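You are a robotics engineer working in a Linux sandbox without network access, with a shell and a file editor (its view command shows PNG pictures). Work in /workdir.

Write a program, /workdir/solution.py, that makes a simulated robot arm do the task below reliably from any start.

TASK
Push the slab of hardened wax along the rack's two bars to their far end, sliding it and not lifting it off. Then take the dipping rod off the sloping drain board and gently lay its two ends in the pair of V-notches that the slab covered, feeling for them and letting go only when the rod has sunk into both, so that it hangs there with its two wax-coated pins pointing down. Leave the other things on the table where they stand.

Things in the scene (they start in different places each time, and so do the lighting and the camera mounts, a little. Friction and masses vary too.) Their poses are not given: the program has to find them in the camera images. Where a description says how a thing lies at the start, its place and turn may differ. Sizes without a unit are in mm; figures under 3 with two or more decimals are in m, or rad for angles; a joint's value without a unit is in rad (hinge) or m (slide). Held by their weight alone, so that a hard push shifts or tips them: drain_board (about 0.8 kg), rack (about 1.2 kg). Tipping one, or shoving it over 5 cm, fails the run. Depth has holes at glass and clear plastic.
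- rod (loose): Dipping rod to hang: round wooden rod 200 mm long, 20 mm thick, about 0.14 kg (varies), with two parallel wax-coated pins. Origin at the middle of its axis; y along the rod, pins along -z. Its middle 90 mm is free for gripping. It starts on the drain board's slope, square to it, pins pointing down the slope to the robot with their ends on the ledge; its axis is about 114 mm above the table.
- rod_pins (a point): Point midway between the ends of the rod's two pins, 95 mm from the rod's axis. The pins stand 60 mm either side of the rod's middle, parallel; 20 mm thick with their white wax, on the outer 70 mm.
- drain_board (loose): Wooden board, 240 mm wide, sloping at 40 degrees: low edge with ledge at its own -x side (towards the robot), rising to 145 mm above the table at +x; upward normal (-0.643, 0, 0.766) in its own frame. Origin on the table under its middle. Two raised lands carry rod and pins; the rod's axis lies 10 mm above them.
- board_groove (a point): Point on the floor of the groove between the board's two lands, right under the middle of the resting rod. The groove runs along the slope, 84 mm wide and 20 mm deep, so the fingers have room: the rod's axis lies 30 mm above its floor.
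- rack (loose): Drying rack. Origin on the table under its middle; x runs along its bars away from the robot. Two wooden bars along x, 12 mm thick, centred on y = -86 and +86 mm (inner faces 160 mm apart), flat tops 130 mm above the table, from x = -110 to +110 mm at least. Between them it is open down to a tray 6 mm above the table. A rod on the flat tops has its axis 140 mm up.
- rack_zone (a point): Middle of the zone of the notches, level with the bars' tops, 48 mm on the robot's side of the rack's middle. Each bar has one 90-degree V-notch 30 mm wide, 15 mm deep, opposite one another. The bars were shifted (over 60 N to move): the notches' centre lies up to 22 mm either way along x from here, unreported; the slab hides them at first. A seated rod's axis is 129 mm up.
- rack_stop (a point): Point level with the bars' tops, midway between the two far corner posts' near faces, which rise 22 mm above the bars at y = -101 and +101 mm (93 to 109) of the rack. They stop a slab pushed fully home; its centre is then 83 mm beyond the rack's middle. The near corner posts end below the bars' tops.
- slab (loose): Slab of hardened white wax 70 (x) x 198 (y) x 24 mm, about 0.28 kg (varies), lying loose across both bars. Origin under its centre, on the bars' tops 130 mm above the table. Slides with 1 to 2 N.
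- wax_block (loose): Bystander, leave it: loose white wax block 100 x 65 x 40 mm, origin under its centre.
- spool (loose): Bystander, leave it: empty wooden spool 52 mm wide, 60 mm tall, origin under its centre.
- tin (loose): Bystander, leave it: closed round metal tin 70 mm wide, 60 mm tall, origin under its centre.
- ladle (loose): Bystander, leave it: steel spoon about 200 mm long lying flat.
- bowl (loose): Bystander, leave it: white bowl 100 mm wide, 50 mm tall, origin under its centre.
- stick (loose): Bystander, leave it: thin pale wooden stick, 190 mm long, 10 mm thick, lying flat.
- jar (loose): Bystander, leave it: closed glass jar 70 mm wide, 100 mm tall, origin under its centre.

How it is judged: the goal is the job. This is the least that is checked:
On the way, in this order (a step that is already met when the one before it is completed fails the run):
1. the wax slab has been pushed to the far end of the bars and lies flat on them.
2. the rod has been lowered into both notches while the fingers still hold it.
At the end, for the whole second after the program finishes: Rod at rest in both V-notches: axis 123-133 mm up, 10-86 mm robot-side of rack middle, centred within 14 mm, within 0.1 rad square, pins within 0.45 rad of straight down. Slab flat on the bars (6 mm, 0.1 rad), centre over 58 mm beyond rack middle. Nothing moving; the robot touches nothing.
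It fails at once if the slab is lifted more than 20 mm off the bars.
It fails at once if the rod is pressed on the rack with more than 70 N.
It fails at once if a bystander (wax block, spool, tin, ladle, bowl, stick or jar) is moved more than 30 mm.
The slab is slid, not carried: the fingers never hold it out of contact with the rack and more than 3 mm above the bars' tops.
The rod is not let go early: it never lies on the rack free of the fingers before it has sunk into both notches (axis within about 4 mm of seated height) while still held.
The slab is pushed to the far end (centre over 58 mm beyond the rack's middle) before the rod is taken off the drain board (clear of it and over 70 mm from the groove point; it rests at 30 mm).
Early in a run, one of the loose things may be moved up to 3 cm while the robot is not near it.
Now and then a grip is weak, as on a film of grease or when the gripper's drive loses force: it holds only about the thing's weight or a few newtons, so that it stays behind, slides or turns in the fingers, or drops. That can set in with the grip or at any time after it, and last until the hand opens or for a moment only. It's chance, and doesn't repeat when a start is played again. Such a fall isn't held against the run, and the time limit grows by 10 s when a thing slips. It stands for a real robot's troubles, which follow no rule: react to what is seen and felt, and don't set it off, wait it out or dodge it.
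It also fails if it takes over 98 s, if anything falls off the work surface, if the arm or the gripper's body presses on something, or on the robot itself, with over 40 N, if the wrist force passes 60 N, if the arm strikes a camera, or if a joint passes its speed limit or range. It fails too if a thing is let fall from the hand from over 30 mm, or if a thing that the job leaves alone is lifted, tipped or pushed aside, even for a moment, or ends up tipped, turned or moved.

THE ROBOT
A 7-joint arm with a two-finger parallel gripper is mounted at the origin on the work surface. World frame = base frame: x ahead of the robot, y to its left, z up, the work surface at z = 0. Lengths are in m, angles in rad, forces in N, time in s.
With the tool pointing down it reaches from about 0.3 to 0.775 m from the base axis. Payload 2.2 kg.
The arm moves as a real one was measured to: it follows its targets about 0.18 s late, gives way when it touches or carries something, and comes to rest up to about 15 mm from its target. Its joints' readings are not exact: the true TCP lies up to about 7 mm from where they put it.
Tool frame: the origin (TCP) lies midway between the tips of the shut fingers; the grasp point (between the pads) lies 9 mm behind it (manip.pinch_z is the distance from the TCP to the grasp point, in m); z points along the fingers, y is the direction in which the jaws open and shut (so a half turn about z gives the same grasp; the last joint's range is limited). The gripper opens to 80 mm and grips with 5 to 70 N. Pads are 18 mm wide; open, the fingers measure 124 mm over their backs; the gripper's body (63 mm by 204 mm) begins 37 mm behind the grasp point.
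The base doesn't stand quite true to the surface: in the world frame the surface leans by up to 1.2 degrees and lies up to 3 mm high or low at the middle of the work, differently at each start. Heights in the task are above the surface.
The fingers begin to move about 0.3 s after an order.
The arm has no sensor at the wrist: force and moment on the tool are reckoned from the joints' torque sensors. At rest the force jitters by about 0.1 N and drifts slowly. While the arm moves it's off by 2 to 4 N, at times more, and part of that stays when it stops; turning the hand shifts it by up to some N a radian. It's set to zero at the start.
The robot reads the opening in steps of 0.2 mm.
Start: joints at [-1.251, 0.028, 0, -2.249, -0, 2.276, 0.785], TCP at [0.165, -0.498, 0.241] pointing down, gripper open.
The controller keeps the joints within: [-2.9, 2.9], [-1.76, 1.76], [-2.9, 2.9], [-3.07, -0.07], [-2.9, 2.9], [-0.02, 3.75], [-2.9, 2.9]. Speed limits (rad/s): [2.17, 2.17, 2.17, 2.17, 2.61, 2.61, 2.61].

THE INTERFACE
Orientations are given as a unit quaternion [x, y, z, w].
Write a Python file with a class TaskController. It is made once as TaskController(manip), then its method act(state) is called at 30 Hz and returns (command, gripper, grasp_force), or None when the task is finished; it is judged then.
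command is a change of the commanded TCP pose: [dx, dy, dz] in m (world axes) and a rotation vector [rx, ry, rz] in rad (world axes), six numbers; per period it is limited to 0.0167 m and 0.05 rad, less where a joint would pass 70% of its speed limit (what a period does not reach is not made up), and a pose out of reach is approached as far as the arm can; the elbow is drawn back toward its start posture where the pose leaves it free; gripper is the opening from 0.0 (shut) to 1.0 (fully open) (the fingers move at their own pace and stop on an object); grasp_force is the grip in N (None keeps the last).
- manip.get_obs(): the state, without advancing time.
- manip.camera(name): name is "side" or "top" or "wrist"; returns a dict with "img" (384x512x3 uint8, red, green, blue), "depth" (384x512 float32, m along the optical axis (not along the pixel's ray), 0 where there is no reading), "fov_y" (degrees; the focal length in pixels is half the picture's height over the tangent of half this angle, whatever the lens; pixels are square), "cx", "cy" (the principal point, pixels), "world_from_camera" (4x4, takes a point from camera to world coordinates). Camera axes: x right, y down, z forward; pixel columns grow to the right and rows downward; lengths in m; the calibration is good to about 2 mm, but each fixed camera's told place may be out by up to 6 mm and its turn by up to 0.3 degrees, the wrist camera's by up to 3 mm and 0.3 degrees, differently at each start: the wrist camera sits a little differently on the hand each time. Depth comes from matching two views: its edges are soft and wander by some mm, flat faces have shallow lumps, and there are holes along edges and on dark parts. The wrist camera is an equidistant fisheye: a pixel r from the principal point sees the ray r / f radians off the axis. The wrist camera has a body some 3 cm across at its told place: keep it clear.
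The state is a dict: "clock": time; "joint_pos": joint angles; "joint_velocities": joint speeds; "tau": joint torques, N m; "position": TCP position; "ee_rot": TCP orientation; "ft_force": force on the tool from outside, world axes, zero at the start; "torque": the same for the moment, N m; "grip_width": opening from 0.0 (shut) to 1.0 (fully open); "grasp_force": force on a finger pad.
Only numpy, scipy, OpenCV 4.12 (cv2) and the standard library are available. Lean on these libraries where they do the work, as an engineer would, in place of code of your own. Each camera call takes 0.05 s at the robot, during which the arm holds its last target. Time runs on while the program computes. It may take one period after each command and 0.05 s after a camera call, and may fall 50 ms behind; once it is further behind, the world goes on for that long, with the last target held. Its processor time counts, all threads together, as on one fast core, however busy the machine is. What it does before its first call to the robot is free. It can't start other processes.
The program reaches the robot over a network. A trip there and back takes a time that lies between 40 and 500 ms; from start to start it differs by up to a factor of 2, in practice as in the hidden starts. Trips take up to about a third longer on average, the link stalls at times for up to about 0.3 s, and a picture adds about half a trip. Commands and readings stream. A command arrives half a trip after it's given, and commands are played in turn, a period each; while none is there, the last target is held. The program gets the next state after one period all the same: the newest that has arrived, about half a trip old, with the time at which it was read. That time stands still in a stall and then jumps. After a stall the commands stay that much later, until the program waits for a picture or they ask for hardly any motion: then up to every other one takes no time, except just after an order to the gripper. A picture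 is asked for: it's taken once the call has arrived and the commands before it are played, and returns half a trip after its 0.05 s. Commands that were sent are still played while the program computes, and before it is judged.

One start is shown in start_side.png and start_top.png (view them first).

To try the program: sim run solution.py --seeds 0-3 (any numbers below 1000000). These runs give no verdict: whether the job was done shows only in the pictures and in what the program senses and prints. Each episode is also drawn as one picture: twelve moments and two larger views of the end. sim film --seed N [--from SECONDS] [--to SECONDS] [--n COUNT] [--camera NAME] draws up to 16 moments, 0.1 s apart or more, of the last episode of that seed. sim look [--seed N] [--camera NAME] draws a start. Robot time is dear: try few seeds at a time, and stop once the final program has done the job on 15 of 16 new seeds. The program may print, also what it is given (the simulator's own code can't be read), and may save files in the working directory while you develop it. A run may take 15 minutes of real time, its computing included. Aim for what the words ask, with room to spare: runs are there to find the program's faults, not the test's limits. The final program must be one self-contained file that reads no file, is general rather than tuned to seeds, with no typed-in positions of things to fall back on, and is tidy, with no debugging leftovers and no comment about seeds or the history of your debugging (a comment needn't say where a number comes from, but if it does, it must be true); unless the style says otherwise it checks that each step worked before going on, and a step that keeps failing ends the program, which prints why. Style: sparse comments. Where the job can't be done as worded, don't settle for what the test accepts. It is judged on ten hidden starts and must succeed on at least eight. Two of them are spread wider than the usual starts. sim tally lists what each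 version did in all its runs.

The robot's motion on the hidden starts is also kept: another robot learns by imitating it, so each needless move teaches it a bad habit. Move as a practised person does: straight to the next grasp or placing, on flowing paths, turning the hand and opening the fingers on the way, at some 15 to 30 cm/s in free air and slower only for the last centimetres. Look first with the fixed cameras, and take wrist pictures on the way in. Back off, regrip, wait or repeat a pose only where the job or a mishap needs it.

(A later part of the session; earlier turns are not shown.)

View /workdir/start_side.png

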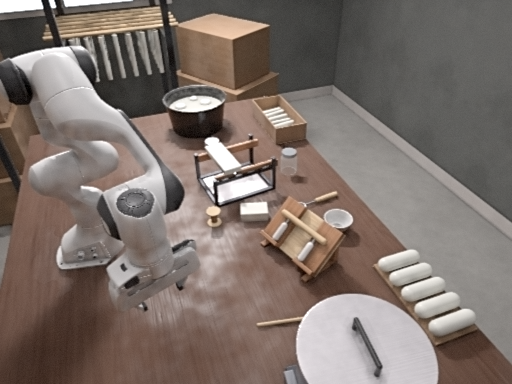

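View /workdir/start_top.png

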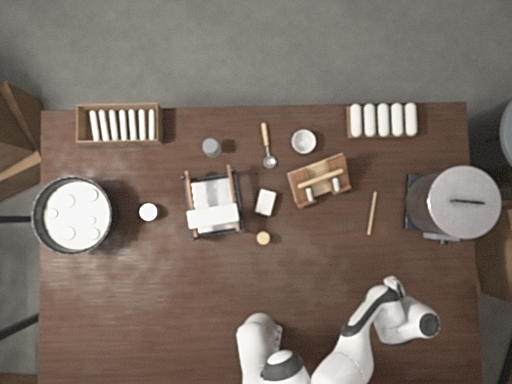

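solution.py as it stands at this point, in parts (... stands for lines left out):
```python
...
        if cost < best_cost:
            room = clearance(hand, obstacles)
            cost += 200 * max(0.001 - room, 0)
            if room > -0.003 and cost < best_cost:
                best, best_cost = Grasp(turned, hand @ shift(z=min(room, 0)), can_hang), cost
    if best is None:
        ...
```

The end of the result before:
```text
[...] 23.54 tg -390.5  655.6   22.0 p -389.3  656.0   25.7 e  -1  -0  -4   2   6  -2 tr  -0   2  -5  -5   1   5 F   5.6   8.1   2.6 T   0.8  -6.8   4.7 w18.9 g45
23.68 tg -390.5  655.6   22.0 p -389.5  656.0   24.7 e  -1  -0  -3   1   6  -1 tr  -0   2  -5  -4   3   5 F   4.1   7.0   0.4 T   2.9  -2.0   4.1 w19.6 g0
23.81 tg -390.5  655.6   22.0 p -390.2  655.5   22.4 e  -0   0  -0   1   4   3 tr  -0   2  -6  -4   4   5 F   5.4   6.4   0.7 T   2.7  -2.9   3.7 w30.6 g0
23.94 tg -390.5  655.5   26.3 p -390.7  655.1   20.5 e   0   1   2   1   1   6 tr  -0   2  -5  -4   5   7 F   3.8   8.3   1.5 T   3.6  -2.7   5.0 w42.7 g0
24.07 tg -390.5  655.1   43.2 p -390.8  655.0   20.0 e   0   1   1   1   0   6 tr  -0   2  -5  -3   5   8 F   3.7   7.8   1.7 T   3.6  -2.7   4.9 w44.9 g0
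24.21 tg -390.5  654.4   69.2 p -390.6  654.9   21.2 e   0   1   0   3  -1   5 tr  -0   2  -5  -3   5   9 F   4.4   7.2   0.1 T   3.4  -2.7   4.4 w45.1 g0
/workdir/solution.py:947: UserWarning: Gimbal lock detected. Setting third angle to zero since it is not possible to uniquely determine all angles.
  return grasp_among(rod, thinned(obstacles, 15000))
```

```bash
cd /workdir; sed -i 's/room > -0.003 and/room > -0.005 and/' solution.py; wc -l solution.py; awk 'length>100' solution.py; sed -n 1,560p solution.py
```

```bash
cd /workdir; sed -n '561,$p' solution.py
```

```text
1148 solution.py
"""Push the wax slab to the rack's far end, then hang the dipping rod in the uncovered notches.

Poses are 4x4 matrices; units are m, rad, N and s. The job is a generator, one command a period.
"""
from collections import deque
from dataclasses import dataclass
from itertools import product
from typing import NamedTuple

import cv2
import numpy as np
from scipy.ndimage import map_coordinates
from scipy.sparse.csgraph import connected_components
from scipy.spatial import cKDTree
from scipy.spatial.transform import Rotation

cv2.setNumThreads(1)

DT = 1 / 30
MAX_OPENING = 0.08
PAD_FRONT, PAD_TOP, FLANGE_TO_TIPS = 0.0083, -0.0178, 0.1122

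BAR_Y, BAR_TOP, POST_X, POST_Y = 0.086, 0.130, 0.126, 0.101
ZONE_X, NOTCH_DEPTH, SEAT_Z = -0.048, 0.015, 0.129
SLAB_HALF, SLAB_TOP, SLAB_HOME = 0.035, 0.154, 0.083
ROD_R, ROD_HALF, PIN_Y, PIN_LENGTH = 0.010, 0.100, 0.060, 0.095
SLOPE, REST_Z = np.radians(40), 0.114

PUSH_Z, TRAVEL_Z, CARRY_Z, ENTRY_Z, HOVER = 0.138, 0.225, 0.265, 0.245, 0.08
MIN_TILT, MAX_TILT, END_LOAD = -0.15, 0.62, 3.2
GRASP_TILT, GRASP_DEPTH, GRASP_OPENING, GRIP_FORCE = np.radians(-15), 0.007, 0.031, 45.0
ATTEMPTS = 5
LEVER = np.array([1, 1, 1, 0.15, 0.15, 0.15])  # weighs turns against shifts


class Failure(Exception):
    """The job cannot go on."""


class Mishap(Exception):
    """A step went wrong and may be tried again."""


# Geometry

def shift(x=0.0, y=0.0, z=0.0):
    pose = np.eye(4)
    pose[:3, 3] = x, y, z
    return pose


def turn(axis, angle):
    pose = np.eye(4)
    pose[:3, :3] = Rotation.from_euler(axis, angle).as_matrix()
    return pose


def moved(pose, step):
    """The pose after a step of translation and rotation vector in world axes."""
    out = pose.copy()
    out[:3, 3] += step[:3]
    out[:3, :3] = Rotation.from_rotvec(step[3:]).as_matrix() @ pose[:3, :3]
    return out


def step_between(a, b):
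    rotation = Rotation.from_matrix(b[:3, :3] @ a[:3, :3].T).as_rotvec()
    return np.concatenate([b[:3, 3] - a[:3, 3], rotation])


def local(pose, points):
    return (points - pose[:3, 3]) @ pose[:3, :3]


def world(pose, points):
    return points @ pose[:3, :3].T + pose[:3, 3]


def relative(frame, pose):
    return np.linalg.solve(frame, pose)


def heading(pose):
    return np.arctan2(-pose[0, 1], pose[1, 1])


def grid(*axes):
    return np.stack(np.meshgrid(*axes, indexing="ij"), -1).reshape(-1, len(axes))


HAND_DOWN = turn("x", np.pi)
ROD_ON_BOARD = shift(z=REST_Z) @ turn("y", np.pi / 2 - SLOPE)


def across(tilt):
    """The hand astride a rod along y, its fingers tilted from straight down towards +x."""
    return turn("y", -tilt) @ turn("z", np.pi / 2) @ HAND_DOWN


# Shapes, as rows of surface point and normal

SPACING = 0.002


def box(xs, ys, zs, spacing=SPACING):
    spans = [sorted(s) for s in (xs, ys, zs)]
    ticks = [np.linspace(a, b, int((b - a) / spacing) + 2) for a, b in spans]
    faces = []
    for axis, side in ((0, 0), (0, 1), (1, 0), (1, 1), (2, 1)):
        points = grid(*[[spans[i][side]] if i == axis else ticks[i] for i in range(3)])
        faces.append(np.c_[points, np.tile(np.eye(3)[axis] * (2 * side - 1), (len(points), 1))])
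    return np.vstack(faces)


def capsule(half):
    """A round-ended stick along y, as thick as the rod."""
    y, angle = grid(np.arange(-half, half + 1e-4, 0.001), np.linspace(0, 2 * np.pi, 32, False)).T
    cap = np.sign(y) * np.clip((abs(y) - half) / ROD_R + 1, 0, 1)
    normals = np.c_[np.cos(angle), 0 * y, np.sin(angle)] * np.sqrt(1 - cap**2)[:, None]
    points = ROD_R * normals
    points[:, 1], normals[:, 1] = y, cap
    return np.c_[points, normals]


def placed(pose, shape):
    return np.c_[world(pose, shape[:, :3]), shape[:, 3:] @ pose[:3, :3].T]


def mirrored(*shapes):
    half = np.vstack(shapes)
    return np.vstack([half, half * [1, -1, 1, 1, -1, 1]])


PINS = mirrored(placed(shift(0, PIN_Y, 0.035 - PIN_LENGTH) @ turn("x", np.pi / 2), capsule(0.035)))
SHAFT = capsule(ROD_HALF)
ROD = np.vstack([SHAFT, PINS])
# The board's frame here is on the table under the resting rod's axis.
BOARD = placed(shift(z=REST_Z) @ turn("y", -SLOPE), mirrored(
    box((-0.095, 0.055), (0.042, 0.120), (-0.030, -0.010)),
    box((-0.103, -0.095), (0.042, 0.120), (-0.030, 0.003)),
    box((-0.103, 0.055), (0.0, 0.120), (-0.038, -0.030))))
POSTS = mirrored(box((0.118, 0.134), (0.093, 0.109), (0.119, 0.152)),
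                 box((-0.118, -0.134), (0.093, 0.109), (0.119, 0.1275)))
FRAME = np.vstack([POSTS, mirrored(
    box((0.118, 0.134), (0.093, 0.109), (0.012, 0.119), 0.003),
    box((-0.118, -0.134), (0.093, 0.109), (0.012, 0.119), 0.003),
    box((-0.118, 0.118), (0.093, 0.109), (0.0115, 0.012), 0.003),
    box((-0.118, -0.134), (0.0, 0.093), (0.0115, 0.012), 0.003),
    box((-0.108, 0.108), (0.0, 0.088), (0.005, 0.006), 0.004))])
# Until the notches are found, the bars are drawn as far as they may reach either way.
RACK = np.vstack([FRAME, mirrored(box((-0.158, 0.158), (0.080, 0.092), (0.104, BAR_TOP)))])
SLAB = box((-SLAB_HALF, SLAB_HALF), (-0.099, 0.099), (0, SLAB_TOP - BAR_TOP), 0.003)


def notch_dip(x, notch):
    return np.maximum(NOTCH_DEPTH - abs(x - notch), 0)


def cleared_rack(notch, slab):
    """The rack with its notches and the pushed slab where they were found."""
    bar = box(notch - ZONE_X + np.array([-0.134, 0.134]), (0.080, 0.092), (0.104, BAR_TOP))
    dip = notch_dip(bar[:, 0], notch)
    bar[:, 2] = np.minimum(bar[:, 2], BAR_TOP - dip)
    sloping = (dip > 0) & (bar[:, 5] > 0)
    bar[sloping, 3] = np.sign(notch - bar[sloping, 0])
    bar[sloping, 3:] /= np.sqrt(2)
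    return np.vstack([FRAME, mirrored(bar), placed(slab, SLAB)])


def rack_relief():
    """Samples (x, y, height) of the rack from above, centred on the slab over the notches."""
    ys = np.linspace(-0.06, 0.06, 9)
    return np.vstack([
        grid(ZONE_X + np.linspace(-0.028, 0.028, 4), np.linspace(-0.09, 0.09, 11), [SLAB_TOP]),
        grid(np.r_[-0.1, np.linspace(0, 0.11, 12)], [-0.089, -0.083, 0.083, 0.089], [BAR_TOP]),
        grid([-0.11, -0.095, 0.0, 0.015, 0.06, 0.1], ys, [0.006]),
        grid(np.linspace(-0.1, 0.1, 9), [-0.118, 0.118], [0.0])]) - [ZONE_X, 0, 0]


def board_relief():
    x, y = grid(np.linspace(-0.06, 0.04, 11), np.linspace(-0.11, 0.11, 19)).T
    height = REST_Z + x * np.tan(SLOPE) - np.where(abs(y) < 0.042, 0.03, 0.01) / np.cos(SLOPE)
    height[(abs(abs(y) - PIN_Y) < 0.008) & (x < -0.02)] += 0.025
    height[(abs(x) < 0.008) & (abs(y) < ROD_HALF)] = REST_Z + ROD_R
    return np.vstack([np.c_[x, y, height], grid([0.08], np.linspace(-0.11, 0.11, 12), [0.0]),
                      grid(np.linspace(-0.04, 0.04, 6), [-0.13, 0.13], [0.0])])


# Perception

class View:
    """A camera's picture as world points, without the smeared ones along depth edges."""

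    def __init__(self, shot, fisheye=False, offset=np.zeros(3), stride=1):
        depth = shot["depth"]
        self.nearest = cv2.erode(np.where(depth > 0, depth, 9), None)
        spread = cv2.dilate(depth, None) - self.nearest
        sound = (depth > 0) & (spread < 0.04 * depth)
        rows, cols = np.array(np.nonzero(sound[::stride, ::stride])) * stride
        focal = depth.shape[0] / 2 / np.tan(np.radians(shot["fov_y"]) / 2)
        u, v = (cols - shot["cx"]) / focal, (rows - shot["cy"]) / focal
        self.focal, self.centre = focal, np.array([shot["cx"], shot["cy"]])
        z = scale = depth[rows, cols]
        if fisheye:
            angle = np.hypot(u, v) + 1e-9
            scale = z * np.tan(angle) / angle
        self.camera = shot["world_from_camera"] @ shift(*offset)
        self.points = world(self.camera, np.c_[u * scale, v * scale, z])
        hue, saturation, value = cv2.cvtColor(shot["img"], cv2.COLOR_RGB2HSV)[rows, cols].T
        self.wooden = (saturation > 35) & (hue < 30)
        self.waxen = (saturation < 50) & (value > 50)

    def within(self, frame, xs, ys, zs):
        """The points inside a box, in the box's frame."""
        return crop(local(frame, self.points), xs, ys, zs)

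    def sees_through(self, points):
        """Which of the points a wrist picture shows to be empty space."""
        x, y, z = local(self.camera, points).T
        radius = np.hypot(x, y) + 1e-9
        pixels = self.centre + self.focal * np.c_[x, y] * (np.arctan2(radius, z) / radius)[:, None]
        depth = map_coordinates(self.nearest, pixels.T[::-1], order=0)
        return (depth > z + 0.01) & (depth < 9)


def crop(points, *spans):
    for axis, (low, high) in enumerate(spans):
        points = points[(points[:, axis] > low) & (points[:, axis] < high)]
    return points


def thinned(points, count):
    return points[np.linspace(0, len(points) - 1, min(count, len(points))).astype(int)]


def near_to(shape, pose, points, reach):
    tree = cKDTree(shape[:, :3], balanced_tree=False, compact_nodes=False)
    return np.isfinite(tree.query(local(pose, points), distance_upper_bound=reach)[0])


def find_table(view):
    points = thinned(crop(view.points, (0.0, 0.85), (-0.7, 0.7), (-0.04, 0.04)), 5000)
    design = np.c_[points[:, :2], np.ones(len(points))]
    keep = np.ones(len(points), bool)
    for limit in (0.02, 0.01, 0.006, 0.006):
        plane = np.linalg.lstsq(design[keep], points[keep, 2], rcond=None)[0]
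        keep = abs(design @ plane - points[:, 2]) < limit
    return shift(z=plane[2]) @ turn("y", -plane[0]) @ turn("x", plane[1])


def wrist_offset(view, hand, opening):
    """The wrist camera's mounting error in its own axes, from where it sees the open pads."""
    points = view.within(hand, (-0.02, 0.02), (-0.06, 0.06), (-0.03, 0.0))
    errors = []
    for side in (-1, 1):
        finger = points * [1, side, 1] - [0, opening / 2, 0]
        top = crop(finger, (-0.004, 0.004), (0.003, 0.006), (PAD_TOP - 0.006, PAD_TOP + 0.006))
        front = crop(finger, (0.003, 0.015), (0.003, 0.01), (PAD_TOP + 0.004, PAD_TOP + 0.009))
        if min(len(top), len(front)) < 10:
            return np.zeros(3)
        z = np.median(top[:, 2])
        rim = crop(finger, (-0.006, 0.006), (-0.01, 0.02), (z - 0.001, z + 0.001))
        errors.append([np.median(front[:, 0]) - PAD_FRONT, side * np.percentile(rim[:, 1], 3),
                       z - PAD_TOP])
    error = np.clip(np.mean(errors, 0), -0.003, 0.003)
    return -relative(view.camera, hand)[:3, :3] @ error


class HeightMap:
    CELL, REACH = 0.005, 1.2

    def __init__(self, view, frame):
        self.frame = frame
        self.points = view.within(frame, (-0.9, 0.9), (-0.9, 0.9), (-0.03, 0.18))
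        self.heights = np.full([int(2 * self.REACH / self.CELL)] * 2, -1, np.float32)
        np.maximum.at(self.heights.ravel(), self.index(self.points[:, :2] + self.REACH),
                      self.points[:, 2].astype(np.float32))

    def index(self, xy):
        return np.rint(xy / self.CELL).astype(np.int32) @ np.int32([len(self.heights), 1])

    def spots(self, low, high):
        """Places within the arm's reach that have a height in the range."""
        xy = crop(self.points, (0.15, 0.85), (-0.62, 0.62), (low, high))[:, :2]
        return np.unique(np.rint(xy / 0.01), axis=0) * 0.01

    def clearing(self, near):
        """A roomy, bare place on the table, not needlessly far from a point."""
        radius, bearing = grid(np.arange(0.4, 0.65, 0.02), np.arange(-1.3, 1.3, 0.04)).T
        places = radius[:, None] * np.c_[np.cos(bearing), np.sin(bearing)]
        room = cKDTree(self.points[self.points[:, 2] > 0.016, :2]).query(places)[0]
        merit = np.minimum(room, 0.2) - 0.02 * np.linalg.norm(places - near[:2], axis=1)
        return places[merit.argmax()]

    def match(self, relief, spots, yaws):
        """The relief's best pose and its misfit, from 0 to 1."""
        best = None, np.inf
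        centres = self.index(spots + self.REACH)[:, None]
        for yaw in yaws if len(spots) else ():
            spin = turn("z", yaw)
            seen = self.heights.take(centres + self.index(world(spin, relief)[:, :2]))
            gaps = np.minimum(abs(seen - relief[:, 2].astype(np.float32)) / 0.025, 1)
            misfits = np.where(seen > -1, gaps, 0.5).mean(1)
            if misfits.min() < best[1]:
                best = self.frame @ shift(*spots[misfits.argmin()]) @ spin, misfits.min()
        return best


def match_nearby(view, relief, guess):
    """The relief's pose within a few centimetres of a guess, on the table as this view has it."""
    table = find_table(view)
    level = relative(table, guess)
    level = table @ shift(*level[:2, 3]) @ turn("z", heading(level))
    steps = np.arange(-0.055, 0.056, 0.005)
    return HeightMap(view, level).match(relief, grid(steps, steps), np.arange(-0.28, 0.3, 0.04))[0]


def facing(shape, pose, view):
    eye = local(pose, view.camera[:3, 3])
    shape = shape[np.einsum("ij,ij->i", eye - shape[:, :3], shape[:, 3:]) > 0]
    return shape, cKDTree(shape[:, :3], balanced_tree=False, compact_nodes=False)


def aligning_step(seen, mates, reach):
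    gap, normals = seen - mates[:, :3], mates[:, 3:]
    past_edge = np.linalg.norm(np.cross(gap, normals), axis=1) > 1.5 * SPACING
    normals[past_edge] = gap[past_edge] / np.linalg.norm(gap[past_edge], axis=1, keepdims=True)
    residual = np.einsum("ij,ij->i", gap, normals)
    jacobian = np.c_[normals, np.cross(seen, normals)]
    weighted = jacobian.T * (1 - (residual / reach)**2)**2
    return np.linalg.solve(weighted @ jacobian + np.diag(LEVER**2), weighted @ residual)


def register(shape, pose, view, points=None, reaches=(0.012, 0.006, 0.003)):
    """Refine a shape's pose by iterated closest points.

    Also gives the share of the shape that is seen there, or zero if the picture refutes the pose.
    """
    shape, tree = facing(shape, pose, view)
    points = local(pose, view.points if points is None else points)
    points = thinned(crop(points, *zip(tree.mins - reaches[0], tree.maxes + reaches[0])), 4000)
    near = np.isfinite(tree.query(points, distance_upper_bound=reaches[0])[0])
    points = world(pose, thinned(points[near], 1500))
    for reach in reaches:
        for _ in range(6):
            seen = local(pose, points)
            distance, index = tree.query(seen, distance_upper_bound=reach)
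            near = np.isfinite(distance)
            if near.sum() < 20:
                return pose, 0.0
            seen = seen[near]
            step = aligning_step(seen, shape[index[near]], reach)
            pose = pose @ moved(np.eye(4), step)
            if np.linalg.norm(step * LEVER) < 0.1 * reach:
                break
    samples = thinned(shape, 500)[:, :3]
    covered = near_to(seen, np.eye(4), samples, 0.008)
    refuted = view.sees_through(world(pose, samples)).sum()
    return pose, covered.mean() if refuted < 0.6 * covered.sum() else 0.0


def slide_to_fit(shape, pose, view, points, axis, reach):
    """Move a shape along one of its axes to where most points lie on it."""
    _, tree = facing(shape, pose, view)
    way = np.eye(3)[axis]
    margin = 0.003 + reach * way
    points = thinned(crop(points, *zip(tree.mins - margin, tree.maxes + margin)), 300)
    if len(points) < 10:
        return pose
    slides = np.arange(-reach, reach, 0.0015)[:, None] * way
    gaps = tree.query(points - slides[:, None], distance_upper_bound=0.004)[0]
    misfits = np.minimum(gaps, 0.004).mean(1) + 0.001 * abs(slides[:, axis])
    return pose @ shift(*slides[misfits.argmin()])


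def find_rack(view, guess):
    """The rack's pose, with the slab over its notches or pushed away."""
    zone = match_nearby(view, rack_relief(), guess @ shift(ZONE_X))
    for start in (zone @ shift(-ZONE_X), guess):
        rack, _ = register(RACK, start, view, reaches=(0.012, 0.006))
        points = view.within(rack, (-0.2, 0.2), (-0.11, 0.11), (0.122, 0.133))
        rack = slide_to_fit(POSTS, rack, view, points[abs(points[:, 1]) > 0.097], 0, 0.06)
        rack, share = register(RACK, rack, view, reaches=(0.005, 0.003))
        if share > 0.12:
            return rack
    raise Mishap("the rack is not seen")


def find_slab(view, rack):
    """The slab's pose in the rack's frame, or None if it is not seen lying flat on the bars."""
    top = view.within(rack, (-0.16, 0.13), (-0.075, 0.075), (SLAB_TOP - 0.005, SLAB_TOP + 0.005))
    edge = []
    for y in np.arange(-0.07, 0.071, 0.01):
        strip = top[abs(top[:, 1] - y) < 0.005, 0]
        if len(strip) > 20:
            edge.append((y, np.percentile(strip, 1)))
    if len(edge) < 6:
        return None
    lean, near = np.polyfit(*np.transpose(edge), 1)
    return shift(near - 0.001, 0, BAR_TOP) @ turn("z", -np.arctan(lean)) @ shift(SLAB_HALF)


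def slab_is_home(slab):
    return slab[0, 3] > SLAB_HOME - 0.014 and abs(heading(slab)) < 0.07


def find_notch(view, rack):
    """The notches' x in the rack's frame, or None if neither is seen."""
    points = view.within(rack, (-0.1, 0.005), (-0.1, 0.1), (0.11, 0.135))
    points = thinned(points[abs(abs(points[:, 1]) - BAR_Y) < 0.0035], 1500)
    centres = ZONE_X + np.arange(-0.03, 0.03, 0.0005)
    dips = notch_dip(points[:, 0], centres[:, None])
    sunk = BAR_TOP - points[:, 2]
    votes = (np.minimum(abs(sunk), 0.004) - np.minimum(abs(sunk - dips), 0.004)).sum(1) / 0.004
    return centres[votes.argmax()] if votes.max() > 8 else None


def find_rod_on_board(view, board):
    """The rod's pose if it rests in its place on the board, else None."""
    rest = board @ ROD_ON_BOARD
    proud = view.within(rest, (-0.02, 0.004), (-0.15, 0.15), (-0.088, 0.04))
    rod = slide_to_fit(ROD, rest, view, proud, 1, 0.035)
    rod, share = register(ROD, rod, view, world(rest, proud), (0.008, 0.005, 0.003))
    return rod if share > 0.8 else None


def fit_rod(view, guess, keep):
    """The rod's pose near a guess, from the chosen points, and the share of its shaft seen."""
    wood, wax = view.points[keep & view.wooden], view.points[keep & view.waxen]
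    rod, share = register(SHAFT, guess, view, wood, (0.02, 0.008, 0.003))
    near = crop(local(rod, wax), (-0.1, 0.1), (-0.1, 0.1))
    radius = np.hypot(near[:, 0], near[:, 2])
    x, y, z = thinned(near[(radius > 0.025) & (radius < PIN_LENGTH)], 200).T

    # The waxen points vote on how the pins are turned about the shaft and slid along it.
    turns, slides = grid(np.arange(-np.pi, np.pi, 0.06), np.arange(-0.03, 0.031, 0.003)).T
    sin, cos = np.sin(turns)[:, None], np.cos(turns)[:, None]
    short = np.minimum(-x * sin - z * cos - 0.035, 0)
    spans = np.sqrt(short**2 + (x * cos - z * sin)**2 + (abs(y - slides[:, None]) - PIN_Y)**2)
    gaps = abs(spans - ROD_R)
    votes = np.where(gaps < 0.012, np.maximum(1 - gaps / 0.004, -0.5), 0).sum(1)
    empty = sum(view.sees_through(world(rod, np.c_[-out * sin, slides + pin, -out * cos]))
                for out, pin in grid([0.04, 0.06, 0.08], [-PIN_Y, PIN_Y]))
    votes[empty > 1] = 0
    best = votes.argmax()
    if votes[best] < 12:
        # Pins that cannot be seen are behind the shaft.
        eye = local(rod, view.camera[:3, 3])
        return rod @ turn("y", np.arctan2(eye[0], eye[2])), share
    rod = rod @ shift(y=slides[best]) @ turn("y", turns[best])
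    points = np.vstack([thinned(wood[near_to(SHAFT, rod, wood, 0.005)], 800), wax])
    return register(ROD, rod, view, points, (0.005, 0.003))[0], share


def off_rack(view, rack):
    """Which points belong to neither the rack nor the slab at its far end."""
    x, y, z = local(rack, view.points).T
    sides = (abs(y) > 0.077) & (z < BAR_TOP + 0.003)
    slab = (x > 0.025) & (z > BAR_TOP - 0.01) & (z < SLAB_TOP + 0.006)
    return (z > 0.018) & ~sides & ~slab


def find_rod_in_hand(view, hand, held, rack):
    """The rod's pose in the hand, allowing for its having slid or turned since `held`."""
    x, y, z = local(hand, view.points).T
    keep = (x > 0.014) & (z > -0.045) & (view.waxen | (abs(y) < 0.009))
    rod, share = fit_rod(view, hand @ held, keep & off_rack(view, rack))
    if share < 0.1:
        raise Mishap("the rod is not seen in the hand")
    return relative(hand, rod)


def find_fallen_rod(view, hand, fixtures):
    """The pose of the rod wherever it lies, or None: the wooden thing that fits it best."""
    points = local(find_table(view), view.points)
    keep = (points[:, 2] > 0.011) & (points[:, 2] < 0.22) & (local(hand, view.points)[:, 2] > 0.005)
    keep &= np.hypot(points[:, 0], points[:, 1]) < 0.9
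    keep[keep] = ~near_to(fixtures, np.eye(4), view.points[keep], 0.005)
    wood = view.points[keep & view.wooden]
    wood = wood[np.unique(np.rint(wood / 0.004), axis=0, return_index=True)[1]]
    tree = cKDTree(wood)
    count, labels = connected_components(tree.sparse_distance_matrix(tree, 0.009), directed=False)
    best, best_share = None, 0.6
    for lump in (wood[labels == label] for label in range(count)):
        if len(lump) < 60:
            continue
        axis, centre = cv2.fitLine(lump, cv2.DIST_L1, 0, 1e-4, 1e-3).reshape(2, 3).astype(float)
        ends = np.percentile((lump - centre) @ axis, [1, 99])
        if not 0.12 < ends[1] - ends[0] < 0.26:
            continue
        guess = shift(*(centre + ends.mean() * axis - [0, 0, 0.8 * ROD_R]))
        guess[:3, :3] = Rotation.align_vectors([axis], [[0, 1, 0]])[0].as_matrix()
        rod, share = fit_rod(view, guess, keep)
        share *= near_to(SHAFT, rod, lump, 0.002).mean()**0.5
        if share > best_share:
            best, best_share = rod, share
    return best


# Grasps

def wrist_angle(pose):
    """About where the last joint stands with the hand pointing down in this pose."""
    angle = np.pi / 4 + np.arctan2(pose[1, 3], pose[0, 3]) - np.arctan2(pose[1, 0], pose[0, 0])
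    return (angle + np.pi) % (2 * np.pi) - np.pi


def clearance(hand, obstacles):
    """How much further the half-open hand could advance along its fingers."""
    x, y, z = local(hand, obstacles).T
    front = np.select(
        [(abs(x) < 0.013) & (abs(y) < GRASP_OPENING / 2 + 0.015),
         (abs(x) < 0.015) & (abs(y) < GRASP_OPENING / 2 + 0.03),
         (abs(x) < 0.037) & (abs(y) < 0.107),
         (x > 0) & (x < 0.098) & (abs(y - 0.01) < 0.023),
         np.hypot(x, y) < 0.06, np.hypot(x, y) < 0.15],
        [0, -0.018, -0.046, -0.072, -0.11, -0.15], -1)
    return (z - front).min()


class Grasp(NamedTuple):
    rod: np.ndarray
    hand: np.ndarray
    can_hang: bool = True


def grasp_on_board(rod, board):
    """Lean the fingers towards the pins as far as the groove allows, to spare the wrist later."""
    aside = relative(board, rod)[1, 3]
    return Grasp(rod, rod @ shift(y=np.clip(aside, -0.003, 0.003) - aside)
                 @ across(np.pi / 2 - SLOPE + GRASP_TILT) @ shift(0, -0.001, GRASP_DEPTH))


def grip_choices():
    """Hand poses in the rod's frame, each with a cost and whether the rod can be hung from it."""
    for angle, aside in grid(np.arange(-1.7, 2.4, 0.1), [0, -0.025, 0.025]):
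        cost = abs(angle - 0.3) + 20 * abs(aside) + 3 * (angle < -0.6)
        yield shift(y=aside) @ across(angle), cost, True
    for angle, side in grid([-np.pi / 2, np.pi / 2], [-1, 1]):
        yield shift(y=side * 0.084) @ across(angle), 8, False
        for out, quarter in grid([0.05, 0.075], [-np.pi / 2, np.pi / 2]):
            yield shift(0, side * PIN_Y, -out) @ across(angle) @ turn("z", quarter), 7 + out, False


def grasp_among(rod, obstacles):
    """The best free grasp of a fallen rod: from above, near its middle, close to the pins' line."""
    best, best_cost = None, np.inf
    for turned, (grip, cost, can_hang) in product((rod, rod @ turn("z", np.pi)), grip_choices()):
        hand = turned @ grip @ shift(z=GRASP_DEPTH)
        if hand[2, 2] > -0.75 or abs(wrist_angle(hand)) > 2.6:
            continue
        cost += 2 * np.hypot(*hand[:2, 2]) + 0.2 * abs(wrist_angle(hand) + np.pi / 4)
        if cost < best_cost:
            room = clearance(hand, obstacles)
            cost += 200 * max(0.001 - room, 0)
            if room > -0.005 and cost < best_cost:
                best, best_cost = Grasp(turned, hand @ shift(z=min(room, 0)), can_hang), cost
    if best is None:
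        raise Failure("the rod has fallen where the hand cannot get at it")
    return best
```

```text


# The arm

LINKS = ((0, 0.333, 0), (0, 0, -1), (0, 0.316, 1), (0.0825, 0, 1), (-0.0825, 0.384, -1),
         (0, 0, 1), (0.088, 0, 1))
FLANGE_TO_TCP = shift(z=0.107 + FLANGE_TO_TIPS) @ turn("z", -np.pi / 4)
JOINT_MIN = np.array([-2.9, -1.76, -2.9, -3.07, -2.9, -0.02, -2.9])
JOINT_MAX = np.array([2.9, 1.76, 2.9, -0.07, 2.9, 3.75, 2.9])
JOINT_SPEED = np.array([2.17] * 4 + [2.61] * 3)
POSTURE_PULL = np.array([0, 0.035, 0.022, 0, 0.004, 0.018, 0])
EXTRA_LAG = np.array([0, 0.055, 0, 0.06, 0, 0.05, 0.02])
CREEP = np.array([0, 0.085, 0, 0.075, 0, 0.08, 0])
JOINT_SLACK = np.array([0.002, 0.004, 0.002, 0.005, 0.012, 0.010, 0.017])


def kinematics(joints):
    pose, frames = np.eye(4), []
    for (a, d, twist), c, s in zip(LINKS, np.cos(joints), np.sin(joints)):
        flat = 1 - abs(twist)
        pose = pose @ np.array([[c, -s, 0, a], [s * flat, c * flat, -twist, -d * twist],
                                [s * twist, c * twist, flat, d * flat], [0, 0, 0, 1]])
        frames.append(pose)
    pose, frames = pose @ FLANGE_TO_TCP, np.array(frames)
    axes = frames[:, :3, 2]
    return pose, np.hstack([np.cross(axes, pose[:3, 3] - frames[:, :3, 3]), axes]).T


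def predict_joints(joints, target, posture, periods=1):
    """A step of the robot's own inverse kinematics, approximately."""
    pose, jacobian = kinematics(joints)
    u, s, vt = np.linalg.svd(jacobian)
    change = vt[:6].T @ (s / (s**2 + 2e-4) * (u.T @ step_between(pose, target)))
    change += periods * vt[6] * (vt[6] @ (POSTURE_PULL * (posture - joints)))
    return np.clip(joints + change, JOINT_MIN, JOINT_MAX)


@dataclass
class Stroke:
    step: np.ndarray
    bow: np.ndarray
    drift: np.ndarray
    duration: float
    time: float = 0.0

    def done(self, ahead=0.0):
        u = min((self.time + ahead) / self.duration, 1.0)
        share = u * u * (3 - 2 * u)
        return share * self.step + 4 * share * (1 - share) * self.bow


class Arm:
    """Follows a sum of overlapping smooth strokes, making up for the joints' lag and friction."""

    MAX_TRIM = np.array([0.02] * 3 + [0.1] * 3)

    def __init__(self, state):
        self.clock = None
        self.sense(state)
        self.posture = np.array(state["joint_pos"])
        self.start_afresh(state)

    def start_afresh(self, state):
        """Take the resting arm's own pose for its target."""
        self.origin = self.goal = self.target = self.sent = self.pose
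        self.joints = np.array(state["joint_pos"])
        self.strokes = []
        self.trail = deque([self.pose] * 11, 11)
        self.slack, self.recent = np.zeros((2, 7))
        self.trim, self.error, self.lead = np.zeros((3, 6))
        self.astray = 0.0
        self.free = True

    def sense(self, state):
        self.fresh, self.clock = state["clock"] != self.clock, state["clock"]
        self.pose = shift(*state["position"])
        self.pose[:3, :3] = Rotation.from_quat(state["ee_rot"]).as_matrix()

    def head_for(self, goal, speed=0.2, least=0.45, bow=(0, 0, 0), drift=(0, 0)):
        """Add a stroke; `drift` is how far the arm tends to stray outwards and up during it."""
        step = step_between(self.goal, goal)
        # The last joint cannot pass its limit, so a wide turn may have to go the long way round.
        before, after = (np.arctan2(p[1, 3], p[0, 3]) - wrist_angle(p) for p in (self.goal, goal))
        if abs(after - before - step[5]) > np.pi and abs(step[5]) > 0.5:
            step[3:] *= 1 - 2 * np.pi / np.linalg.norm(step[3:])
        duration = max(least, np.linalg.norm(step[:3]) / speed, np.linalg.norm(step[3:]) / 0.9)
        stray = np.r_[drift[0] * goal[:2, 3] / np.linalg.norm(goal[:2, 3]), drift[1], 0, 0, 0]
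        self.strokes.append(Stroke(step, np.r_[bow, 0, 0, 0], stray, duration))
        self.goal = goal

    def hold(self, pose):
        self.origin = self.goal = pose
        self.strokes = []

    def time_left(self):
        return max((s.duration - s.time for s in self.strokes), default=0.0)

    def planned(self, ahead):
        pose = self.origin
        for stroke in self.strokes:
            pose = moved(pose, stroke.done(ahead))
        return pose

    def lag(self, periods=1):
        for _ in range(periods):
            last = self.trail[-1]
            self.trail.append(moved(last, 0.28 * step_between(last, self.target)))

    def advance(self):
        """Move the target on by a period, or by less where the joints could not keep up."""
        ahead = self.planned(DT)
        step = step_between(self.target, ahead)
        rates = abs(predict_joints(self.joints, ahead, self.posture) - self.joints) / DT
        haste = max(1.0, (rates / JOINT_SPEED).max() / 0.45, np.linalg.norm(step[:3]) / 0.013,
                    np.linalg.norm(step[3:]) / 0.046)
        for stroke in self.strokes:
            spent = min(DT / min(haste, 5), stroke.duration - stroke.time)
            stroke.time += spent
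            self.trim = self.trim - stroke.drift * spent / stroke.duration
        self.target = self.planned(0.0)
        while self.strokes and self.strokes[0].time > self.strokes[0].duration - 1e-6:
            self.origin = moved(self.origin, self.strokes.pop(0).step)

    def anticipate(self):
        change = predict_joints(self.joints, self.target, self.posture) - self.joints
        self.joints = self.joints + change
        if self.free:
            self.slack = np.clip(self.slack + 1.5 * change, -JOINT_SLACK, JOINT_SLACK)
        self.recent += change - self.recent * DT
        lead = self.slack + EXTRA_LAG * change / DT + CREEP * self.recent
        self.lead += 0.7 * (kinematics(self.joints)[1] @ lead - self.lead)

    def retrim(self):
        """Integrate the error across the path; the error along it may be mere delay."""
        self.lag()
        errors = np.array([step_between(self.pose, past) for past in self.trail])[:-3] * LEVER
        error = errors[np.linalg.norm(errors, axis=1).argmin()]
        velocity = (errors[-1] - errors[0]) / (len(errors) * DT)
        error = error - velocity * (velocity @ error) / (velocity @ velocity + 0.02**2)
        self.error = error / LEVER
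        self.astray = self.astray + DT if np.linalg.norm(error) > 0.03 else 0.0
        if self.free and self.fresh:
            gain = 0.06 / (1 + velocity @ velocity / 0.1**2)
            self.trim = np.clip(self.trim + gain * np.clip(error, -0.006, 0.006) / LEVER,
                                -self.MAX_TRIM, self.MAX_TRIM)

    def command(self):
        self.advance()
        self.anticipate()
        self.retrim()
        step = step_between(self.sent, moved(self.target, self.trim + self.lead))
        step /= max(1.0, np.linalg.norm(step[:3]) / 0.0165, np.linalg.norm(step[3:]) / 0.0495)
        self.sent = moved(self.sent, step)
        return step

    def at_ease_along(self, poses, dexterity):
        """Whether a path through the poses keeps clear of joint limits and singularities."""
        joints, start = self.joints, self.target
        for end in poses:
            step = step_between(start, end)
            for share in np.linspace(0, 1, 11)[1:]:
                joints = predict_joints(joints, moved(start, share * step), self.posture, 4)
                margin = np.minimum(joints - JOINT_MIN, JOINT_MAX - joints).min()
                if margin < 0.15 or np.linalg.svd(kinematics(joints)[1])[1][-1] < dexterity:
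                    return False
            start = end
        return True


# The job

BUMPED, ASTRAY = "the hand ran into something", "the arm does not follow its path"


class TaskController:
    def __init__(self, manip):
        self.manip = manip
        self.state = manip.get_obs()
        self.arm = Arm(self.state)
        self.wrenches = deque(maxlen=20)
        self.opening = MAX_OPENING
        self.rack = self.board = self.notch = self.held = self.tilt = None
        self.mount = self.mount_error = self.overview = self.grasp = None
        self.rack_shape = RACK
        self.guarded = False
        self.job = self.run()

    def act(self, state):
        self.state = state
        self.arm.sense(state)
        self.wrenches.append(np.r_[state["ft_force"], state["torque"]])
        try:
            if self.guarded and (trouble := self.trouble()):
                self.job.throw(Mishap(trouble))
            else:
                next(self.job)
        except StopIteration:
            return None
        except Failure as failure:
            print(f"Giving up: {failure}.")
            return None
        return self.arm.command(), self.opening / MAX_OPENING, GRIP_FORCE

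    def run(self):
        self.survey()
        yield from self.persist(self.push_slab)
        yield from self.persist(self.move_rod)
        print("Done: the slab is at the far end and the rod hangs in both notches.")

    def persist(self, step):
        for attempt in range(ATTEMPTS):
            try:
                self.guarded = True
                return (yield from step(attempt > 0))
            except Mishap as mishap:
                reason = str(mishap)
            print(f"At {self.state['clock']:.1f} s: {reason}.")
            self.guarded = False
            if self.width() < ROD_R:
                self.held, self.opening = None, GRASP_OPENING
            self.arm.hold(self.arm.pose if reason == BUMPED else self.arm.target)
            if reason in (BUMPED, ASTRAY):
                yield from self.wait(0.8)
            if reason == ASTRAY:
                self.arm.start_afresh(self.state)
            self.arm.free = True
        raise Failure(f"after {ATTEMPTS} tries, {reason}")

    # Sensing and waiting

    def width(self):
        return self.state["grip_width"] * MAX_OPENING

    def wrench(self, periods=4):
        return np.mean(list(self.wrenches)[-periods:], 0)

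    def trouble(self):
        if self.held is not None and self.width() < ROD_R:
            return "the rod slipped out of the fingers"
        if np.linalg.norm((self.wrench(2) - self.wrenches[0])[:3]) > 22:
            return BUMPED
        if self.arm.astray > 0.8:
            return ASTRAY
        return None

    def look(self, stride=2):
        """A wrist picture and the hand's pose when it was taken."""
        shot = self.manip.camera("wrist")
        self.arm.lag(5)
        return View(shot, True, self.mount_error, stride), shot["world_from_camera"] @ self.mount

    def track_rack(self, view):
        rack, share = register(self.rack_shape, self.rack, view)
        self.rack = rack if share > 0.1 else find_rack(view, self.rack)

    def wait(self, seconds, until=lambda: False):
        for _ in range(round(seconds / DT)):
            if until():
                return True
            yield
        return False

    def follow(self, left=0.0):
        """Run the planned strokes until only `left` seconds of them remain."""
        while self.arm.time_left() > left:
            yield

    def offset(self):
        """Where the hand is from its goal, in the goal's axes."""
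        return local(self.arm.goal, self.arm.pose[:3, 3])

    def height(self, pose):
        return local(self.rack, pose[:3, 3])[2]

    def rise_to(self, height):
        climb = height - self.height(self.arm.goal)
        if climb > 0.02:
            self.arm.head_for(shift(z=climb) @ self.arm.goal, 0.16)
            yield from self.follow(0.42)

    def survey(self):
        top = View(self.manip.camera("top"))
        self.overview = heights = HeightMap(top, find_table(top))
        yaws = np.arange(-1.0, 1.01, 0.08)
        zone, rack_misfit = heights.match(rack_relief(), heights.spots(0.145, 0.165), yaws)
        self.board, board_misfit = heights.match(board_relief(), heights.spots(0.11, 0.135), yaws)
        if max(rack_misfit, board_misfit) > 0.55:
            raise Failure("the rack and the drain board are not both in sight")
        self.rack = zone @ shift(-ZONE_X)
        wrist = View(self.manip.camera("wrist"), True)
        self.mount = relative(wrist.camera, self.arm.pose)
        self.mount_error = wrist_offset(wrist, self.arm.pose, self.width())

    # The slab

    def behind_slab(self, centre, gap, height):
        return self.rack @ shift(centre - SLAB_HALF - PAD_FRONT - gap, 0, height) @ HAND_DOWN

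    def push_slab(self, again):
        arm = self.arm
        if again:
            arm.head_for(arm.pose @ shift(-0.015, 0, -0.01))
            yield from self.follow(0.2)
            yield from self.rise_to(TRAVEL_Z)
        above = self.behind_slab(0.02 if again else ZONE_X, 0.015, TRAVEL_Z)
        middle = (arm.goal[:3, 3] + above[:3, 3]) / 2 * [1, 1, 0]
        arm.head_for(above, 0.22, bow=middle * max(0.37 / np.linalg.norm(middle) - 1, 0))
        yield from self.follow(0.12)
        view, _ = self.look()
        self.rack = find_rack(view, self.rack)
        slab = find_slab(view, self.rack)
        if slab is None or abs(heading(slab)) > 0.35:
            raise Mishap("the slab is not seen lying on the rack's bars")

        if not slab_is_home(slab):
            centre, gap = slab[0, 3], 0.015 + 0.06 * abs(heading(slab))
            arm.head_for(self.behind_slab(centre, gap, TRAVEL_Z), 0.1, 0.25)
            yield from self.follow(0.3)
            arm.head_for(self.behind_slab(centre, gap, PUSH_Z), 0.13)
            yield from self.follow(0.2)
            arm.head_for(self.behind_slab(SLAB_HOME, 0.003, PUSH_Z), 0.09)
            yield from self.follow()
            yield from self.wait(0.6, lambda: self.offset()[0] > -0.006)

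        arm.head_for(self.behind_slab(SLAB_HOME, 0.07, TRAVEL_Z), 0.17)
        yield from self.follow(0.1)
        arm.head_for(self.above_board(), least=0.8, bow=(0, 0, 0.015))
        yield from self.wait(0.27)
        view, _ = self.look(stride=1)
        self.track_rack(view)
        slab, self.notch = find_slab(view, self.rack), find_notch(view, self.rack)
        if slab is None or not slab_is_home(slab):
            raise Mishap("the slab does not lie flat at the far end")
        if self.notch is None:
            raise Mishap("the notches are not seen")
        self.rack_shape = cleared_rack(self.notch, slab)

    # The rod

    def move_rod(self, again):
        if self.held is None:
            self.grasp = yield from self.seek_rod(again)
            yield from self.take_rod(self.grasp.rod, self.grasp.hand)
        if not self.grasp.can_hang:
            yield from self.lay_rod_clear()
            raise Mishap("the fallen rod was hemmed in and had to be laid clear")
        yield from self.carry_rod()
        yield from self.seat_rod()
        yield from self.release_rod()

    def fixtures(self):
        return np.vstack([placed(self.board, BOARD), placed(self.rack, self.rack_shape)])

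    def above_board(self):
        return self.board @ shift(z=REST_Z) @ across(GRASP_TILT) @ shift(z=-HOVER)

    def lookouts(self, again):
        """Poses to look for the rod from, the likeliest first."""
        here = self.arm.pose
        places = [here, self.board @ shift(-0.1), self.rack @ shift(-0.05), self.board @ shift(0.1)]
        high = [shift(*place[:2, 3], 0.3) @ across(0.0) for place in places]
        by_board = np.linalg.norm(local(self.board, here[:3, 3])[:2]) < 0.04
        return [self.above_board()] + high[1:] if by_board or not again else high

    def spot_rod(self, again, seen):
        """Look for the rod and choose a grasp; `seen` gathers the points of what is around it."""
        view, hand = self.look()
        guess = self.board if again else match_nearby(view, board_relief(), self.board)
        board, share = register(BOARD, guess, view)
        if share > 0.25:
            self.board = board
            rod = find_rod_on_board(view, board)
            if rod is not None:
                return grasp_on_board(rod, board)
        rack, share = register(self.rack_shape, self.rack, view)
        if share > 0.2:
            self.rack = rack
        fixtures = self.fixtures()
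        rod = find_fallen_rod(view, hand, fixtures)
        if rod is None:
            return None
        around = view.points[local(hand, view.points)[:, 2] > 0.01]
        seen.append(around[~near_to(ROD, rod, around, 0.006)])
        far = [p[np.linalg.norm(p - rod[:3, 3], axis=1) > 0.07] for p in seen[:-1]]
        obstacles = np.vstack([seen[-1], *far, fixtures[::3, :3]])
        obstacles = obstacles[np.linalg.norm(obstacles - rod[:3, 3], axis=1) < 0.22]
        return grasp_among(rod, thinned(obstacles, 15000))

    def seek_rod(self, again):
        arm = self.arm
        self.opening = GRASP_OPENING
        lookouts, seen = self.lookouts(again), []
        yield from self.rise_to(0.19)
        for lookout in lookouts:
            if not np.allclose(arm.goal, lookout):
                arm.head_for(lookout, least=0.8)
            yield from self.follow(0.0 if again else 0.1)
            found = self.spot_rod(again, seen)
            if found is None:
                continue
            hover = found.hand @ shift(z=-HOVER)
            if np.linalg.norm(step_between(arm.goal, hover) * LEVER) > 0.07:
                climb = max(TRAVEL_Z - self.height(hover), 0)
                arm.head_for(hover @ shift(z=-climb))
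                yield from self.follow(0.3)
                arm.head_for(hover)
                yield from self.follow()
                found = self.spot_rod(True, seen)
            if found is not None:
                return found
            yield from self.rise_to(TRAVEL_Z)
        raise Failure("the rod is nowhere to be seen")

    def take_rod(self, rod, grasp):
        arm = self.arm
        arm.head_for(grasp @ shift(z=local(grasp, arm.goal[:3, 3])[2]), 0.1, 0.25)
        yield from self.follow(0.28)
        arm.head_for(grasp @ shift(z=-0.022), 0.12, drift=(0.005, -0.004))
        yield from self.follow(0.15)
        yield from self.wait(1.5, lambda: abs(arm.error[:3] @ grasp[:3, 1]) < 0.004)
        arm.head_for(grasp, 0.04)
        yield from self.follow()
        yield from self.wait(1.2, lambda: self.state["grasp_force"] > 1
                             or (abs(self.offset()) < [0.007, 0.0035, 0.005]).all())
        self.opening = 0.0
        yield from self.wait(1.0, lambda: self.width() < GRASP_OPENING - 0.002)
        arm.free = False
        yield from self.wait(0.6, lambda: self.state["grasp_force"] > GRIP_FORCE / 2)
        if abs(self.width() - 2 * ROD_R) > 0.005 or self.state["grasp_force"] < GRIP_FORCE / 2:
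            self.opening = GRASP_OPENING
            yield from self.wait(1.5, lambda: self.width() > GRASP_OPENING - 0.004)
            raise Mishap("the fingers have no firm hold of the rod")
        held = relative(arm.pose, rod)
        self.held = shift(y=-held[1, 3]) @ held

    def lay_rod_clear(self):
        """Lay the rod flat on bare table, pins towards the robot if the wrist allows."""
        arm = self.arm
        x, y = self.overview.clearing(arm.pose[:3, 3])
        flat = shift(0.03, 0, ROD_R + 0.002) @ turn("y", np.pi / 2) @ turn(
            "z", np.pi * (self.pin_angle() < 0)) @ np.linalg.inv(self.held)
        spot = shift(x, y) @ turn("z", np.arctan2(y, x))
        wrist = wrist_angle(spot @ flat)
        laid = spot @ turn("z", wrist - np.clip(wrist, -2.4, 2.4)) @ flat
        arm.free = True
        yield from self.rise_to(TRAVEL_Z)
        arm.head_for(shift(z=TRAVEL_Z) @ laid)
        yield from self.follow(0.1)
        laid = find_table(self.look()[0]) @ laid
        arm.head_for(shift(z=0.025) @ laid, 0.16)
        yield from self.follow(0.1)
        arm.head_for(laid, 0.03, drift=(0, -0.004))
        yield from self.follow()
        yield from self.wait(1.0, lambda: self.offset()[2] > -0.004)
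        self.held, self.opening = None, 0.045
        yield from self.wait(2.0, lambda: self.width() > 0.035)

    def pin_angle(self):
        """The hand's tilt at which the held rod's pins would be plumb."""
        return np.arctan2(self.held[2, 0], -self.held[2, 2])

    def over_notch(self, height, tilt):
        rod = self.rack @ shift(self.notch, 0, height) @ turn("y", self.pin_angle() - tilt)
        return rod @ np.linalg.inv(self.held)

    def placing_tilt(self):
        """Bring the pins as near plumb as the wrist does with ease; their weight does the rest."""
        tilt = np.clip(self.pin_angle(), MIN_TILT, MAX_TILT)
        while tilt > 0.18:
            path = [self.arm.goal, self.over_notch(ENTRY_Z, tilt), self.over_notch(SEAT_Z, tilt)]
            if self.arm.at_ease_along(path, 0.075 if tilt > 0.32 else 0.04):
                break
            tilt -= 0.08
            yield
        return tilt

    def sight_rod_and_rack(self):
        """Measure both afresh and give the rod's pose in the rack's frame."""
        view, hand = self.look()
        self.track_rack(view)
        self.notch = find_notch(view, self.rack) or self.notch
        self.held = find_rod_in_hand(view, hand, self.held, self.rack)
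        self.tilt = np.clip(self.pin_angle(), MIN_TILT, self.tilt)
        return relative(self.rack, hand @ self.held)

    def carry_rod(self):
        arm = self.arm
        arm.free = True
        arm.head_for(shift(z=CARRY_Z - self.height(arm.goal)) @ arm.goal, 0.16)
        self.tilt = yield from self.placing_tilt()
        yield from self.follow(0.42)
        arm.head_for(self.over_notch(ENTRY_Z, self.tilt), bow=(0, 0, 0.012))
        yield from self.follow(0.1)
        self.sight_rod_and_rack()
        arm.head_for(self.over_notch(ENTRY_Z, self.tilt), 0.1, 0.25)
        yield from self.follow(0.25)
        arm.head_for(self.over_notch(0.152, self.tilt), 0.11, drift=(-0.005, 0))
        yield from self.follow(0.05)
        self.sight_rod_and_rack()

    def end_loads(self, rest):
        """The force of each bar on the rod, as rows of (along the bar, up)."""
        force, torque = (self.wrench() - rest).reshape(2, 3)
        torque = torque - np.cross(FLANGE_TO_TIPS * self.arm.pose[:3, 2], force)
        force, torque = force @ self.rack[:3, :3], torque @ self.rack[:3, :3]
        couple = np.array([-torque[2], torque[0]]) / BAR_Y
        return (force[[0, 2]] + [couple, -couple]) / 2

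    def feel_for_notches(self):
        """Lower each end until its notch bears it, giving way to the notch's sloping sides."""
        arm = self.arm
        start, rest = arm.goal, self.wrench(8)
        ends, heights, borne = np.zeros((2, 2)), deque([1.0], 6), 0
        for _ in self.wait(3.5):
            if arm.fresh:
                height = self.height(arm.pose @ self.held)
                heights.append(height)
                loads = self.end_loads(rest)
                sinking = heights[0] - height > 0.0004 and loads[:, 1].sum() < 4
                arm.free &= height > (SEAT_Z + 0.005 if sinking else BAR_TOP + ROD_R + 0.002)
                if arm.free:
                    rest, loads = self.wrench(8), 0 * loads
                borne = borne + 1 if loads[:, 1].min() > 1 and loads[:, 1].sum() > 3.5 else 0
                # Loaded short of the bottom, it gets a moment to slide down the notches' sides.
                if borne >= (3 if height < SEAT_Z + 0.0015 else 20):
                    break
                press = height - self.height(arm.goal @ self.held)
                if height < SEAT_Z - 0.004 or press > (0.025 if arm.free else 0.014):
                    break
                ends += np.clip((loads - [0, END_LOAD]) * [0.002, 0.004], -0.013, 0.013) * DT
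                (x, z), (twist, roll) = ends.mean(0), (ends[0] - ends[1]) / (2 * BAR_Y)
                step = np.array([[x, 0, z], [roll, 0, -twist]]) @ self.rack[:3, :3].T
                arm.hold(moved(start, step.ravel()))
            yield
        arm.free = False

    def seat_rod(self):
        arm = self.arm
        for attempt, probe in enumerate((-0.001, -0.001, 0.012, -0.012)):
            along = shift(*probe * self.rack[:3, 0])
            if attempt:
                arm.head_for(shift(z=0.147 - self.height(arm.goal @ self.held)) @ arm.goal, 0.05)
                yield from self.follow(0.1)
                arm.head_for(along @ self.over_notch(0.147, self.tilt), 0.05)
                yield from self.follow(0.1)
            arm.free = True
            arm.head_for(along @ self.over_notch(0.135, self.tilt), 0.035)
            yield from self.follow(0.05)
            yield from self.feel_for_notches()
            rod = self.sight_rod_and_rack()
            if self.seated(rod):
                self.notch = rod[0, 3]
                return
        raise Mishap("the rod does not sink into both notches")

    @staticmethod
    def seated(rod, aside=0.009):
        ends = world(rod, np.array([[0, BAR_Y, 0], [0, -BAR_Y, 0]]))
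        return abs(rod[1, 3]) < aside and (abs(ends[:, 2] - SEAT_Z) < 0.003).all()

    def release_rod(self):
        arm = self.arm
        self.held, self.opening = None, 0.06
        yield from self.wait(0.15)
        pressed = step_between(arm.goal, arm.pose)
        arm.head_for(moved(arm.goal, 0.7 * pressed), least=0.25)
        if not (yield from self.wait(2.0, lambda: self.width() > 0.026)):
            raise Failure("the fingers do not open")
        arm.free = True
        arm.head_for(arm.goal @ shift(z=-0.07), 0.11)
        yield from self.follow()
        yield from self.wait(0.25)
        leans = []
        while len(leans) < 3 or (np.ptp(leans[-3:]) > 0.02 and len(leans) < 15):
            rod = self.sight_hanging_rod()
            leans.append(np.arctan2(rod[0, 2], rod[2, 2]))
            yield
        if not self.seated(rod, 0.013) or abs(np.median(leans[-3:])) > 0.35:
            raise Mishap("the rod does not hang plumb in the notches")

    def sight_hanging_rod(self):
        view, hand = self.look()
        self.track_rack(view)
        keep = (local(hand, view.points)[:, 2] > 0.005) & off_rack(view, self.rack)
        rod, share = fit_rod(view, self.rack @ shift(self.notch, 0, SEAT_Z), keep)
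        if share < 0.4:
            raise Mishap("the rod has left the notches")
        return relative(self.rack, rod)
```

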